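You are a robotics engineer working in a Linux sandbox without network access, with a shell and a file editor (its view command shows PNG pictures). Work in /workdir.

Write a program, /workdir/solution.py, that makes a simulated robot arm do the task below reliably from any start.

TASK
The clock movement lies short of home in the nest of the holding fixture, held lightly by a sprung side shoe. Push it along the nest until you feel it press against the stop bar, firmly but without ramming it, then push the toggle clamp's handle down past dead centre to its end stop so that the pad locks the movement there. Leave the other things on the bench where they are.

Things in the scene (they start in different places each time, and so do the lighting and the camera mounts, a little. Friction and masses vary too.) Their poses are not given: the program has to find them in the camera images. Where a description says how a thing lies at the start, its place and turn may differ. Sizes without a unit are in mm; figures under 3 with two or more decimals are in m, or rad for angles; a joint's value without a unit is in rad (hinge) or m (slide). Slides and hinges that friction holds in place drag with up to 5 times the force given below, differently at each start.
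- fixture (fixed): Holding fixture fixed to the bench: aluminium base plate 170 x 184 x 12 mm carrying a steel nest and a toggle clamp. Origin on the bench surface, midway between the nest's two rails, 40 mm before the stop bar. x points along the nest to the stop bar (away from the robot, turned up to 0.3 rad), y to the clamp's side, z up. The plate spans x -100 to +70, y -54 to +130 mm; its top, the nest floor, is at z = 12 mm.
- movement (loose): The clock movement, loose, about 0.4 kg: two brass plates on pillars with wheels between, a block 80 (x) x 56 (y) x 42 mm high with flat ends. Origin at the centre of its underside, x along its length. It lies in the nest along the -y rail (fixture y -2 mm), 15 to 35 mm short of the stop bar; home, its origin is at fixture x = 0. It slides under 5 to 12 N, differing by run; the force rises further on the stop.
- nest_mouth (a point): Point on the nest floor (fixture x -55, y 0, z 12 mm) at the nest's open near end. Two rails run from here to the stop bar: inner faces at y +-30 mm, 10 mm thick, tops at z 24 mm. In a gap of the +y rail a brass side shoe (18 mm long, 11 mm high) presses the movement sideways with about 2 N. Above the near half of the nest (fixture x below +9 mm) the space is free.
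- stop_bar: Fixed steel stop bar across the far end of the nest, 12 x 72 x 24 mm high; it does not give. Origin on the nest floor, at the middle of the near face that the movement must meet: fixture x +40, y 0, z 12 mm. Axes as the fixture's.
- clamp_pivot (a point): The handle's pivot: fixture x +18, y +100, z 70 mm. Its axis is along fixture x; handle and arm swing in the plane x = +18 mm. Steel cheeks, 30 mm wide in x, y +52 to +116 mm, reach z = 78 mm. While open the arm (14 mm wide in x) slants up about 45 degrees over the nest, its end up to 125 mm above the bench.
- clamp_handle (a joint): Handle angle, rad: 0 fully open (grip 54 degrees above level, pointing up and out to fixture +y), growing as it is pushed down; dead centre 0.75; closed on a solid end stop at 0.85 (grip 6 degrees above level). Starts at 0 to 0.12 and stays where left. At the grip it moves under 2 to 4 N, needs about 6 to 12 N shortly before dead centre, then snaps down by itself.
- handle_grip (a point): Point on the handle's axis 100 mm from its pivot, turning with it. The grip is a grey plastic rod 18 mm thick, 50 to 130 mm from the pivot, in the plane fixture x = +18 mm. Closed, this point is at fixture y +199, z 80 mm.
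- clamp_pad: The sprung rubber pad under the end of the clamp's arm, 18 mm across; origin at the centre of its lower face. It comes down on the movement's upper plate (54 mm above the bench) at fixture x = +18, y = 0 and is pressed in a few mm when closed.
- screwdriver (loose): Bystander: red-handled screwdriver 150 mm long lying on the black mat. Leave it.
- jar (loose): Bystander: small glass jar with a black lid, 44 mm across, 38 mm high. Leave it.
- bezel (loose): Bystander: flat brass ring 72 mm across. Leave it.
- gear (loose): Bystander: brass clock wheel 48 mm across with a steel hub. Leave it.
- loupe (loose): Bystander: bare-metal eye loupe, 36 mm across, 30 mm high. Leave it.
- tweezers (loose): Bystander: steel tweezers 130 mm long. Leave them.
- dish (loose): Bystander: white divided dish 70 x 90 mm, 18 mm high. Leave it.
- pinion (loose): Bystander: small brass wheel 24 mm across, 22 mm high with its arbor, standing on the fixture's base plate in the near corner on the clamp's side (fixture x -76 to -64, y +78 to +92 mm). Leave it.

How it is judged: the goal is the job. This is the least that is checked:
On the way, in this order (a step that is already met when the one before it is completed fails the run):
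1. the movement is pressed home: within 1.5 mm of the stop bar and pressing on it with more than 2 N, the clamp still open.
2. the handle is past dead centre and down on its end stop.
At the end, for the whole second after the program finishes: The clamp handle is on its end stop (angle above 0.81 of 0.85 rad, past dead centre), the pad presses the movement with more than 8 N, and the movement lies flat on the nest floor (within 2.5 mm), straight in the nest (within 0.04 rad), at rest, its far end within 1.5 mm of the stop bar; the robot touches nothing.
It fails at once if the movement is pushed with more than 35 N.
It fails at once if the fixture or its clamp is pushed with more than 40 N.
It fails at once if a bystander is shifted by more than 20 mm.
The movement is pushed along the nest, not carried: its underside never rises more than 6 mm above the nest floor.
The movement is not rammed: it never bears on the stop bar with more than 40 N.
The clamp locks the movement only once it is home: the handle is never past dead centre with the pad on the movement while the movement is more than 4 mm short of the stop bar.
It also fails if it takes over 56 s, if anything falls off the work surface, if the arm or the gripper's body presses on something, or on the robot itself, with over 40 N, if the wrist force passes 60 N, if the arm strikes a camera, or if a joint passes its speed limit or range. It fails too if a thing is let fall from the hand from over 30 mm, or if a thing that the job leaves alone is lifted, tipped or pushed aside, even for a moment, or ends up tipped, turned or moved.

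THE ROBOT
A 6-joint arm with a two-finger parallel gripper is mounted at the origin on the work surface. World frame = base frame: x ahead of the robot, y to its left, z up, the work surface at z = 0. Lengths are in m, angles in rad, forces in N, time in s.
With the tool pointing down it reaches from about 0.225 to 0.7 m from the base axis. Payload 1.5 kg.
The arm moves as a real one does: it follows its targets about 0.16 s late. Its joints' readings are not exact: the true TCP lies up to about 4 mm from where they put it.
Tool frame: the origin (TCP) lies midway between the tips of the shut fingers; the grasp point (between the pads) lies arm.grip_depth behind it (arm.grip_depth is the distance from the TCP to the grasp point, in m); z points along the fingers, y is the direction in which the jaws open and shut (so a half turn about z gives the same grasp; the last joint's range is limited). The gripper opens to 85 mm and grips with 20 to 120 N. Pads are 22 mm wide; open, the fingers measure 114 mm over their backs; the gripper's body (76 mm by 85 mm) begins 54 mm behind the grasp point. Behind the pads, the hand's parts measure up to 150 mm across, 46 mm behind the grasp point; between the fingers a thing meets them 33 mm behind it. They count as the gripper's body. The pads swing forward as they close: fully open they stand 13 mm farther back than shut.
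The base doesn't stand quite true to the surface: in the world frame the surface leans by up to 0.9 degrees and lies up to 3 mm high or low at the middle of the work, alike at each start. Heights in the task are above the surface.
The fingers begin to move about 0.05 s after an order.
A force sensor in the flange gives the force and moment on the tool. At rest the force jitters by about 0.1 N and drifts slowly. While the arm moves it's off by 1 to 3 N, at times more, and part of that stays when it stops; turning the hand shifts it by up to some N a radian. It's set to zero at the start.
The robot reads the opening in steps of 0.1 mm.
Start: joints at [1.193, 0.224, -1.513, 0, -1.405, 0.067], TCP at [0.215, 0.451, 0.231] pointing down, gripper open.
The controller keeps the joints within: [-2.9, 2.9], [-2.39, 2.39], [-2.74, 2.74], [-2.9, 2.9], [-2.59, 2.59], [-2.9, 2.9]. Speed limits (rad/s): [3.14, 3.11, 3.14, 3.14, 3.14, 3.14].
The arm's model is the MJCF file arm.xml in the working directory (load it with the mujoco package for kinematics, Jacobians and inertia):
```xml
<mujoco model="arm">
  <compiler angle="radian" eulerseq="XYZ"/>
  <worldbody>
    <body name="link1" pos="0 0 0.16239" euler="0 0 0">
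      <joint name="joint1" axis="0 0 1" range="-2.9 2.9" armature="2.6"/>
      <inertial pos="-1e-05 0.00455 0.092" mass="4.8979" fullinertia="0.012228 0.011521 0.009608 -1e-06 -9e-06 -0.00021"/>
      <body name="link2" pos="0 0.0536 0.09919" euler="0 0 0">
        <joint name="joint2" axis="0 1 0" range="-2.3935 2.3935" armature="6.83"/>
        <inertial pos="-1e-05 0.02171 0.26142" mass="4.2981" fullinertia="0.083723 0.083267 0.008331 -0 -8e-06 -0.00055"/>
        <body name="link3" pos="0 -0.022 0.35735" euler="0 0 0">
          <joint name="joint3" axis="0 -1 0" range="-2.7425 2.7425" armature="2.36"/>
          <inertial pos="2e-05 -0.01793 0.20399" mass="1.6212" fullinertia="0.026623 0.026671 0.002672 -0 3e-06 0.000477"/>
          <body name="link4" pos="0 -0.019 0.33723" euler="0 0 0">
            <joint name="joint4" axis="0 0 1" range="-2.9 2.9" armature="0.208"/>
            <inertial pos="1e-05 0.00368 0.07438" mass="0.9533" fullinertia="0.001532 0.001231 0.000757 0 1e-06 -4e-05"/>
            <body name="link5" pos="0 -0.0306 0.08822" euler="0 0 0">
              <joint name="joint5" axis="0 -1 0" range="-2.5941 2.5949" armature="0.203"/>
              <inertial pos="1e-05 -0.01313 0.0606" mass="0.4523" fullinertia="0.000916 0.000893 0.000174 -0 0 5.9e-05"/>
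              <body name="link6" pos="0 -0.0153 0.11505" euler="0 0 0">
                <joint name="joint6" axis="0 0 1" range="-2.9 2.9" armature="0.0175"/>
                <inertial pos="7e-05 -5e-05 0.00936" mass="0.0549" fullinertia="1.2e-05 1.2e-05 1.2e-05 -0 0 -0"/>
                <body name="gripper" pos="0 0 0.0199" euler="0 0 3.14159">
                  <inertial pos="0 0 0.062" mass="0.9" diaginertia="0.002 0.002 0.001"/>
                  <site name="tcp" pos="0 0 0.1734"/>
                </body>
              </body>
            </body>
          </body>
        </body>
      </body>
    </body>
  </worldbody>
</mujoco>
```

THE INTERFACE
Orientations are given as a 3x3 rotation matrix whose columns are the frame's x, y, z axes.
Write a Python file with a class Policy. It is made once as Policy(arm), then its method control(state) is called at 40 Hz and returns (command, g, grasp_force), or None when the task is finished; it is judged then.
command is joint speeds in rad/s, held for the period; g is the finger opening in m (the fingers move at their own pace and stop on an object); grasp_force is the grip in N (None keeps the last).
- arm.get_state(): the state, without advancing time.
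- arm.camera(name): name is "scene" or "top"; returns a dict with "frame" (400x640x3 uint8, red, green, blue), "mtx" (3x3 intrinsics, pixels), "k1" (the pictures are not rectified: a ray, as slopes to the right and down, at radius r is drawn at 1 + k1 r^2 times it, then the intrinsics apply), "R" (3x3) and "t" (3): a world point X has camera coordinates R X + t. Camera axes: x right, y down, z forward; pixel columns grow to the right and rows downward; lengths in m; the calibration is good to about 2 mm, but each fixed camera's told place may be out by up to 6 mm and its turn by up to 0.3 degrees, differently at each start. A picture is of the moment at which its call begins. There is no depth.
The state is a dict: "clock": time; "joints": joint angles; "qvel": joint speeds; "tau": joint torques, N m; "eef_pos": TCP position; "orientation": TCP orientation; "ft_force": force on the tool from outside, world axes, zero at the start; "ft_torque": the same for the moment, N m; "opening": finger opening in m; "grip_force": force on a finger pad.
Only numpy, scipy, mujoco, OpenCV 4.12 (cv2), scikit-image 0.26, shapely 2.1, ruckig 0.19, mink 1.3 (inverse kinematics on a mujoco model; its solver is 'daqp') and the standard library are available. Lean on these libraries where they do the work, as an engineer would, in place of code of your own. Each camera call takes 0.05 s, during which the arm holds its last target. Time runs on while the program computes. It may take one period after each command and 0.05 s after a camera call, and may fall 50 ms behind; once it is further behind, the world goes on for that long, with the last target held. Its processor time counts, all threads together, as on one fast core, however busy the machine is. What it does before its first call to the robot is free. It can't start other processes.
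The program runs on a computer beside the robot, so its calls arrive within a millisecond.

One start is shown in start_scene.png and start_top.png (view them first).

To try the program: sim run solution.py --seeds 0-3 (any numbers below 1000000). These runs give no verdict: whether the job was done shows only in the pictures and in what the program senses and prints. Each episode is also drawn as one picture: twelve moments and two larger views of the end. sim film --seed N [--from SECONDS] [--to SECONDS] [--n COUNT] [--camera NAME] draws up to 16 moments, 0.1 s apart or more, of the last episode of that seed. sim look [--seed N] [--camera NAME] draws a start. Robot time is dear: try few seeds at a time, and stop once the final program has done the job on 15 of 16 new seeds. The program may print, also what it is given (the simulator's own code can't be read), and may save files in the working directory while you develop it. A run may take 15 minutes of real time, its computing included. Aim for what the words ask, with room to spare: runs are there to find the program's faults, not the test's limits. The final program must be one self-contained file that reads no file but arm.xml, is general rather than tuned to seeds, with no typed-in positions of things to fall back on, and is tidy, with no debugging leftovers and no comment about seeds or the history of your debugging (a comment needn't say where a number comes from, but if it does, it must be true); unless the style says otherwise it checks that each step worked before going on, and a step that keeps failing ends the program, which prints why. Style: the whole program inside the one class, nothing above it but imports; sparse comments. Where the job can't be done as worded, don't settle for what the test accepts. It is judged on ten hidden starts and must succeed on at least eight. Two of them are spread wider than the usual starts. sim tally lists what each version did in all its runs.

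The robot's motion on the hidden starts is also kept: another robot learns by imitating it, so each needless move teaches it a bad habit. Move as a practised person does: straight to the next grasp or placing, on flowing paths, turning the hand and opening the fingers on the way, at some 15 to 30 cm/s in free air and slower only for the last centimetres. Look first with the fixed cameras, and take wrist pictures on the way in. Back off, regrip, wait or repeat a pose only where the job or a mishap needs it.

View /workdir/start_scene.png

View /workdir/start_top.png

```bash
cd /workdir; ls -la; sim --help; sim run --help; sim look --help; sim film --help; nproc
```

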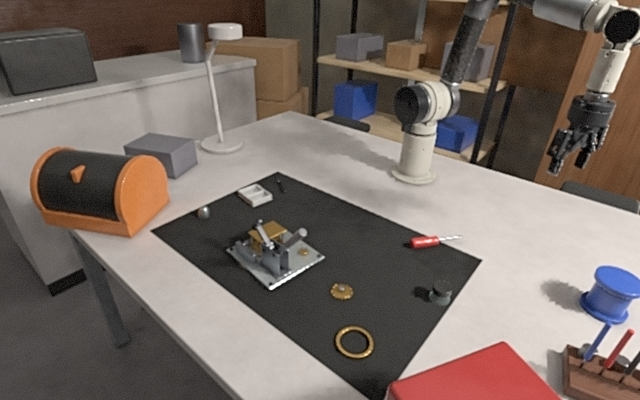

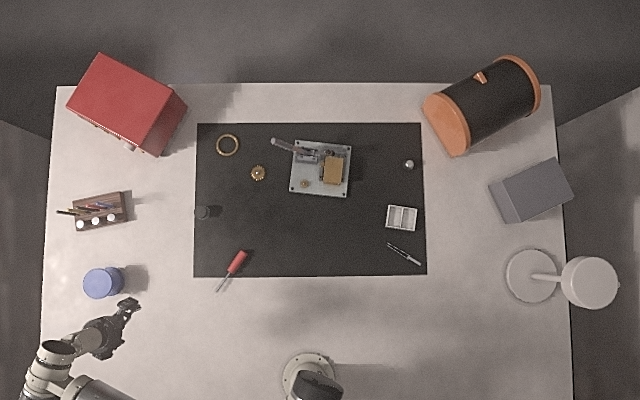

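```text
total 764
drwxr-xr-x  3 agent agent   4096 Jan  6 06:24 .
drwxr-xr-x 23 root  root    4096 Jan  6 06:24 ..
-rw-r--r--  1 agent agent   2072 Jan  1  1970 arm.xml
drwxr-xr-x  2 agent agent   4096 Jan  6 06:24 pics
-rw-r--r--  1 agent agent 387679 Jan  1  1970 start_scene.png
-rw-r--r--  1 agent agent 376480 Jan  1  1970 start_top.png
usage: sim [-h] {run,look,film,tally} ...

positional arguments:
  {run,look,film,tally}

options:
  -h, --help            show this help message and exit
usage: sim run [-h] [--seeds SEEDS] [--film] program

positional arguments:
  program

options:
  -h, --help     show this help message and exit
  --seeds SEEDS
  --film
usage: sim look [-h] [--seed SEED] [--camera CAMERA]

options:
  -h, --help       show this help message and exit
  --seed SEED
  --camera CAMERA
usage: sim film [-h] [--seed SEED] [--from START] [--to STOP] [--n N]
                [--camera CAMERA]

options:
  -h, --help       show this help message and exit
  --seed SEED
  --from START
  --to STOP
  --n N
  --camera CAMERA
4
```

```bash
cd /workdir; mkdir -p data; cat > cap.py <<'E'
import numpy as np, pickle, glob
class Policy:
    def __init__(s, arm):
        d={n:arm.camera(n) for n in ("scene","top")}
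        d['state']=arm.get_state()
        k=len(glob.glob('data/c*.pkl'))
        import hashlib
        h=hashlib.md5(d['top']['t'].tobytes()).hexdigest()[:6]
        pickle.dump(d,open(f'data/c_{h}.pkl','wb'))
        print(h,arm.grip_depth,[a for a in dir(arm) if a[0]!='_'])
        for n in ("scene","top"):
            c=d[n];print(n,c['mtx'].round(1).tolist(),c['k1'],(-c['R'].T@c['t']).round(4))
        print(d['state'])
    def control(s,st): return None
E
time sim run cap.py --seeds 0-7; ls data pics
```

```text
seed 0: ran (1.4 s)
  peaks (forces smoothed over 0.04 s; joint_speed as a share of its limit): {'wrist_N': 0.03, 'joint_speed': 0.0}
  printed:
    0a9a35 0.0187 ['PlanningError', 'camera', 'get_state', 'grip_depth']
    scene [[366.1, 0.0, 310.0], [0.0, 366.1, 203.3], [0.0, 0.0, 1.0]] -0.03000584180615127 [1.145  0.4619 0.6395]
    top [[399.1, 0.0, 318.6], [0.0, 399.1, 196.8], [0.0, 0.0, 1.0]] -0.06724023659559349 [ 0.3823 -0.045   1.2422]
    {'clock': 0.1, 'joints': array([ 1.19259967e+00,  2.24342765e-01, -1.51388256e+00,  8.47080418e-05,
           -1.40463075e+00,  6.66252568e-02]), 'qvel': array([ 0.00315495,  0.00177935,  0.00033193,  0.00105818, -0.00234951,
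            0.00172014]), 'tau': array([ 7.39218510e-02, -2.61437248e+01,  1.73371885e+01, -5.67258372e-01,
           -5.51089242e-02,  5.41080757e-03]), 'eef_pos': array([0.21503163, 0.45108657, 0.23072108]), 'orientation': array([[ 4.30309482e-01,  9.02681258e-01, -5.44148124e-04],
           [ 9.02680534e-01, -4.30309826e-01, -1.14328641e-03],
           [-1.26617550e-03,  7.75063985e-07, -9.99999198e-01]]), 'ft_force': array([-0.01412766, -0.13832158,  0.07558463]), 'ft_torque': array([-0.00227813,  0.00511457,  0.00080232]), 'grip_force': 0.0, 'opening': 0.085396}
seed 1: ran (1.4 s)
  peaks (forces smoothed over 0.04 s; joint_speed as a share of its limit): {'wrist_N': 0.03, 'joint_speed': 0.0}
  printed:
    f4e75a 0.0187 ['PlanningError', 'camera', 'get_state', 'grip_depth']
    scene [[366.1, 0.0, 310.0], [0.0, 366.1, 203.3], [0.0, 0.0, 1.0]] -0.03000584180615127 [1.1484 0.4386 0.6025]
    top [[399.1, 0.0, 318.6], [0.0, 399.1, 196.8], [0.0, 0.0, 1.0]] -0.06724023659559349 [ 0.3638 -0.035   1.2639]
    {'clock': 0.1, 'joints': array([ 1.19259878e+00,  2.24377569e-01, -1.51387452e+00,  1.51142051e-04,
           -1.40458926e+00,  6.65401646e-02]), 'qvel': array([-0.00141772, -0.00127696, -0.00168141, -0.00150475,  0.00014184,
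            0.00075506]), 'tau': array([ 4.95503797e-02, -2.61277640e+01,  1.73502266e+01, -5.67332511e-01,
           -4.94682988e-02,  7.23990201e-03]), 'eef_pos': array([0.21501852, 0.45110709, 0.23070408]), 'orientation': array([[ 4.30243401e-01,  9.02712721e-01, -5.99598644e-04],
           [ 9.02712047e-01, -4.30243814e-01, -1.10540618e-03],
           [-1.25583783e-03, -6.56712034e-05, -9.99999209e-01]]), 'ft_force': array([ 0.22905817, -0.03332579,  0.07867575]), 'ft_torque': array([ 0.00276829, -0.00302181,  0.00028042]), 'grip_force': 0.0, 'opening': 0.085396}
seed 2: ran (1.4 s)
  peaks (forces smoothed over 0.04 s; joint_speed as a share of its limit): {'wrist_N': 0.03, 'joint_speed': 0.0}
  printed:
    4edbfa 0.0187 ['PlanningError', 'camera', 'get_state', 'grip_depth']
    scene [[366.1, 0.0, 310.0], [0.0, 366.1, 203.3], [0.0, 0.0, 1.0]] -0.03000584180615127 [1.1638 0.4696 0.6246]
    top [[399.1, 0.0, 318.6], [0.0, 399.1, 196.8], [0.0, 0.0, 1.0]] -0.06724023659559349 [ 0.375  -0.0186  1.271 ]
    {'clock': 0.1, 'joints': array([ 1.19264603e+00,  2.24368657e-01, -1.51385612e+00,  1.06100272e-04,
           -1.40460607e+00,  6.65693645e-02]), 'qvel': array([ 0.00329617,  0.0005075 ,  0.00128516, -0.00066567,  0.00120286,
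            0.00209067]), 'tau': array([ 6.48492070e-02, -2.61469061e+01,  1.73424824e+01, -6.01145649e-01,
           -4.25866982e-02, -5.01719062e-03]), 'eef_pos': array([0.21501083, 0.45111444, 0.23071828]), 'orientation': array([[ 4.30220385e-01,  9.02723719e-01, -5.54387378e-04],
           [ 9.02723034e-01, -4.30220741e-01, -1.11207659e-03],
           [-1.24240686e-03, -2.20202369e-05, -9.99999228e-01]]), 'ft_force': array([ 0.06194909, -0.07650171, -0.18590898]), 'ft_torque': array([-0.00106336, -0.00904662,  0.00523631]), 'grip_force': 0.0, 'opening': 0.085396}
seed 3: ran (1.4 s)
  peaks (forces smoothed over 0.04 s; joint_speed as a share of its limit): {'wrist_N': 0.03, 'joint_speed': 0.0}
  printed:
    1bef6e 0.0187 ['PlanningError', 'camera', 'get_state', 'grip_depth']
    scene [[366.1, 0.0, 310.0], [0.0, 366.1, 203.3], [0.0, 0.0, 1.0]] -0.03000584180615127 [1.1636 0.4527 0.6266]
    top [[399.1, 0.0, 318.6], [0.0, 399.1, 196.8], [0.0, 0.0, 1.0]] -0.06724023659559349 [ 0.3891 -0.0346  1.2696]
    {'clock': 0.1, 'joints': array([ 1.19260234e+00,  2.24351382e-01, -1.51389715e+00,  1.01800570e-04,
           -1.40458343e+00,  6.65694519e-02]), 'qvel': array([ 3.55400402e-03,  3.74078214e-03,  8.77574085e-05,  1.48708253e-04,
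            1.05678756e-03, -2.10659861e-03]), 'tau': array([ 5.84786507e-02, -2.61394154e+01,  1.73360072e+01, -5.68557689e-01,
           -4.72819068e-02, -1.85116295e-03]), 'eef_pos': array([0.21502879, 0.45109711, 0.23070988]), 'orientation': array([[ 4.30259259e-01,  9.02705193e-01, -5.50909264e-04],
           [ 9.02704505e-01, -4.30259612e-01, -1.11466141e-03],
           [-1.24324465e-03, -1.77148820e-05, -9.99999227e-01]]), 'ft_force': array([-1.21723536e-01, -9.18613704e-05, -5.34373811e-02]), 'ft_torque': array([ 0.00130138,  0.0028465 , -0.00840685]), 'grip_force': 0.0, 'opening': 0.085396}
seed 4: ran (1.4 s)
  peaks (forces smoothed over 0.04 s; joint_speed as a share of its limit): {'wrist_N': 0.03, 'joint_speed': 0.0}
  printed:
    919705 0.0187 ['PlanningError', 'camera', 'get_state', 'grip_depth']
    scene [[366.1, 0.0, 310.0], [0.0, 366.1, 203.3], [0.0, 0.0, 1.0]] -0.03000584180615127 [1.1602 0.4777 0.6269]
    top [[399.1, 0.0, 318.6], [0.0, 399.1, 196.8], [0.0, 0.0, 1.0]] -0.06724023659559349 [ 0.3663 -0.0474  1.2648]
    {'clock': 0.1, 'joints': array([ 1.19260514e+00,  2.24404957e-01, -1.51387560e+00,  1.22412881e-04,
           -1.40462179e+00,  6.66178668e-02]), 'qvel': array([-0.0017537 ,  0.00041939, -0.00088177, -0.00034184, -0.0010627 ,
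            0.00166654]), 'tau': array([ 5.42680010e-02, -2.61533212e+01,  1.73286974e+01, -5.67449054e-01,
           -4.05014684e-02,  6.21085105e-03]), 'eef_pos': array([0.21501968, 0.45109495, 0.23069128]), 'orientation': array([[ 4.30303478e-01,  9.02684087e-01, -5.95786380e-04],
           [ 9.02683326e-01, -4.30303889e-01, -1.17256488e-03],
           [-1.31482485e-03, -3.32476862e-05, -9.99999135e-01]]), 'ft_force': array([-0.11438905, -0.03751059, -0.01766124]), 'ft_torque': array([-0.0116631 , -0.00073465,  0.00842268]), 'grip_force': 0.0, 'opening': 0.085396}
seed 5: ran (1.4 s)
  peaks (forces smoothed over 0.04 s; joint_speed as a share of its limit): {'wrist_N': 0.03, 'joint_speed': 0.0}
  printed:
    e3f9b4 0.0187 ['PlanningError', 'camera', 'get_state', 'grip_depth']
    scene [[366.1, 0.0, 310.0], [0.0, 366.1, 203.3], [0.0, 0.0, 1.0]] -0.03000584180615127 [1.1515 0.4491 0.6268]
    top [[399.1, 0.0, 318.6], [0.0, 399.1, 196.8], [0.0, 0.0, 1.0]] -0.06724023659559349 [ 0.3756 -0.0237  1.2538]
    {'clock': 0.1, 'joints': array([ 1.19255038e+00,  2.24387466e-01, -1.51389251e+00,  1.24472471e-04,
           -1.40456615e+00,  6.66049785e-02]), 'qvel': array([ 0.00059521,  0.00134367,  0.00062086, -0.00393096, -0.00165588,
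           -0.00112216]), 'tau': array([ 6.80606692e-02, -2.61524158e+01,  1.73468224e+01, -5.71527996e-01,
           -5.61913657e-02,  3.72107351e-03]), 'eef_pos': array([0.21504796, 0.45109388, 0.2306928 ]), 'orientation': array([[ 4.30341616e-01,  9.02665919e-01, -5.76977098e-04],
           [ 9.02665225e-01, -4.30342001e-01, -1.11954024e-03],
           [-1.25886830e-03, -3.90324053e-05, -9.99999207e-01]]), 'ft_force': array([ 0.06434766,  0.07634771, -0.07569712]), 'ft_torque': array([-0.00081698,  0.00216522, -0.00260985]), 'grip_force': 0.0, 'opening': 0.085396}
seed 6: ran (1.4 s)
  peaks (forces smoothed over 0.04 s; joint_speed as a share of its limit): {'wrist_N': 0.03, 'joint_speed': 0.0}
  printed:
    e9763b 0.0187 ['PlanningError', 'camera', 'get_state', 'grip_depth']
    scene [[366.1, 0.0, 310.0], [0.0, 366.1, 203.3], [0.0, 0.0, 1.0]] -0.03000584180615127 [1.147  0.4544 0.6325]
    top [[399.1, 0.0, 318.6], [0.0, 399.1, 196.8], [0.0, 0.0, 1.0]] -0.06724023659559349 [ 0.4025 -0.0496  1.256 ]
    {'clock': 0.1, 'joints': array([ 1.19262977e+00,  2.24381345e-01, -1.51384839e+00,  1.14280909e-04,
           -1.40461518e+00,  6.65769895e-02]), 'qvel': array([ 0.00194164, -0.0011714 ,  0.00161627, -0.0030336 , -0.0010343 ,
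            0.0010561 ]), 'tau': array([ 6.57348318e-02, -2.61392153e+01,  1.73171078e+01, -5.83023102e-01,
           -2.07128426e-02,  7.09253284e-03]), 'eef_pos': array([0.21501572, 0.45111155, 0.23071482]), 'orientation': array([[ 4.30243156e-01,  9.02712858e-01, -5.67098404e-04],
           [ 9.02712161e-01, -4.30243529e-01, -1.12216464e-03],
           [-1.25698286e-03, -2.91229709e-05, -9.99999210e-01]]), 'ft_force': array([-0.07828004, -0.14443451,  0.11030875]), 'ft_torque': array([-0.01132619,  0.00421406, -0.0049955 ]), 'grip_force': 0.0, 'opening': 0.085396}
seed 7: ran (1.4 s)
  peaks (forces smoothed over 0.04 s; joint_speed as a share of its limit): {'wrist_N': 0.03, 'joint_speed': 0.0}
  printed:
    116053 0.0187 ['PlanningError', 'camera', 'get_state', 'grip_depth']
    scene [[366.1, 0.0, 310.0], [0.0, 366.1, 203.3], [0.0, 0.0, 1.0]] -0.03000584180615127 [1.1375 0.4468 0.6014]
    top [[399.1, 0.0, 318.6], [0.0, 399.1, 196.8], [0.0, 0.0, 1.0]] -0.06724023659559349 [ 0.363  -0.0437  1.2465]
    {'clock': 0.1, 'joints': array([ 1.19261673e+00,  2.24368593e-01, -1.51384871e+00,  1.12857598e-04,
           -1.40460526e+00,  6.66068287e-02]), 'qvel': array([-0.00084823, -0.00014222, -0.00010311,  0.00364708, -0.00089802,
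            0.00162621]), 'tau': array([ 9.50113386e-02, -2.61494571e+01,  1.73133232e+01, -5.84156287e-01,
           -3.44510641e-02, -4.73278749e-03]), 'eef_pos': array([0.21502325, 0.4511117 , 0.23072111]), 'orientation': array([[ 4.30281669e-01,  9.02694508e-01, -5.57554534e-04],
           [ 9.02693836e-01, -4.30282030e-01, -1.10190098e-03],
           [-1.23458566e-03, -2.91732462e-05, -9.99999237e-01]]), 'ft_force': array([ 0.13565197, -0.08003855, -0.08731179]), 'ft_torque': array([ 0.00997618, -0.0021556 ,  0.00268459]), 'grip_force': 0.0, 'opening': 0.085396}
8 run
data:
c_0a9a35.pkl
c_116053.pkl
c_1bef6e.pkl
c_4edbfa.pkl
c_919705.pkl
c_e3f9b4.pkl
c_e9763b.pkl
c_f4e75a.pkl

pics:

real	0m8.923s
user	0m0.039s
sys	0m0.000s
```

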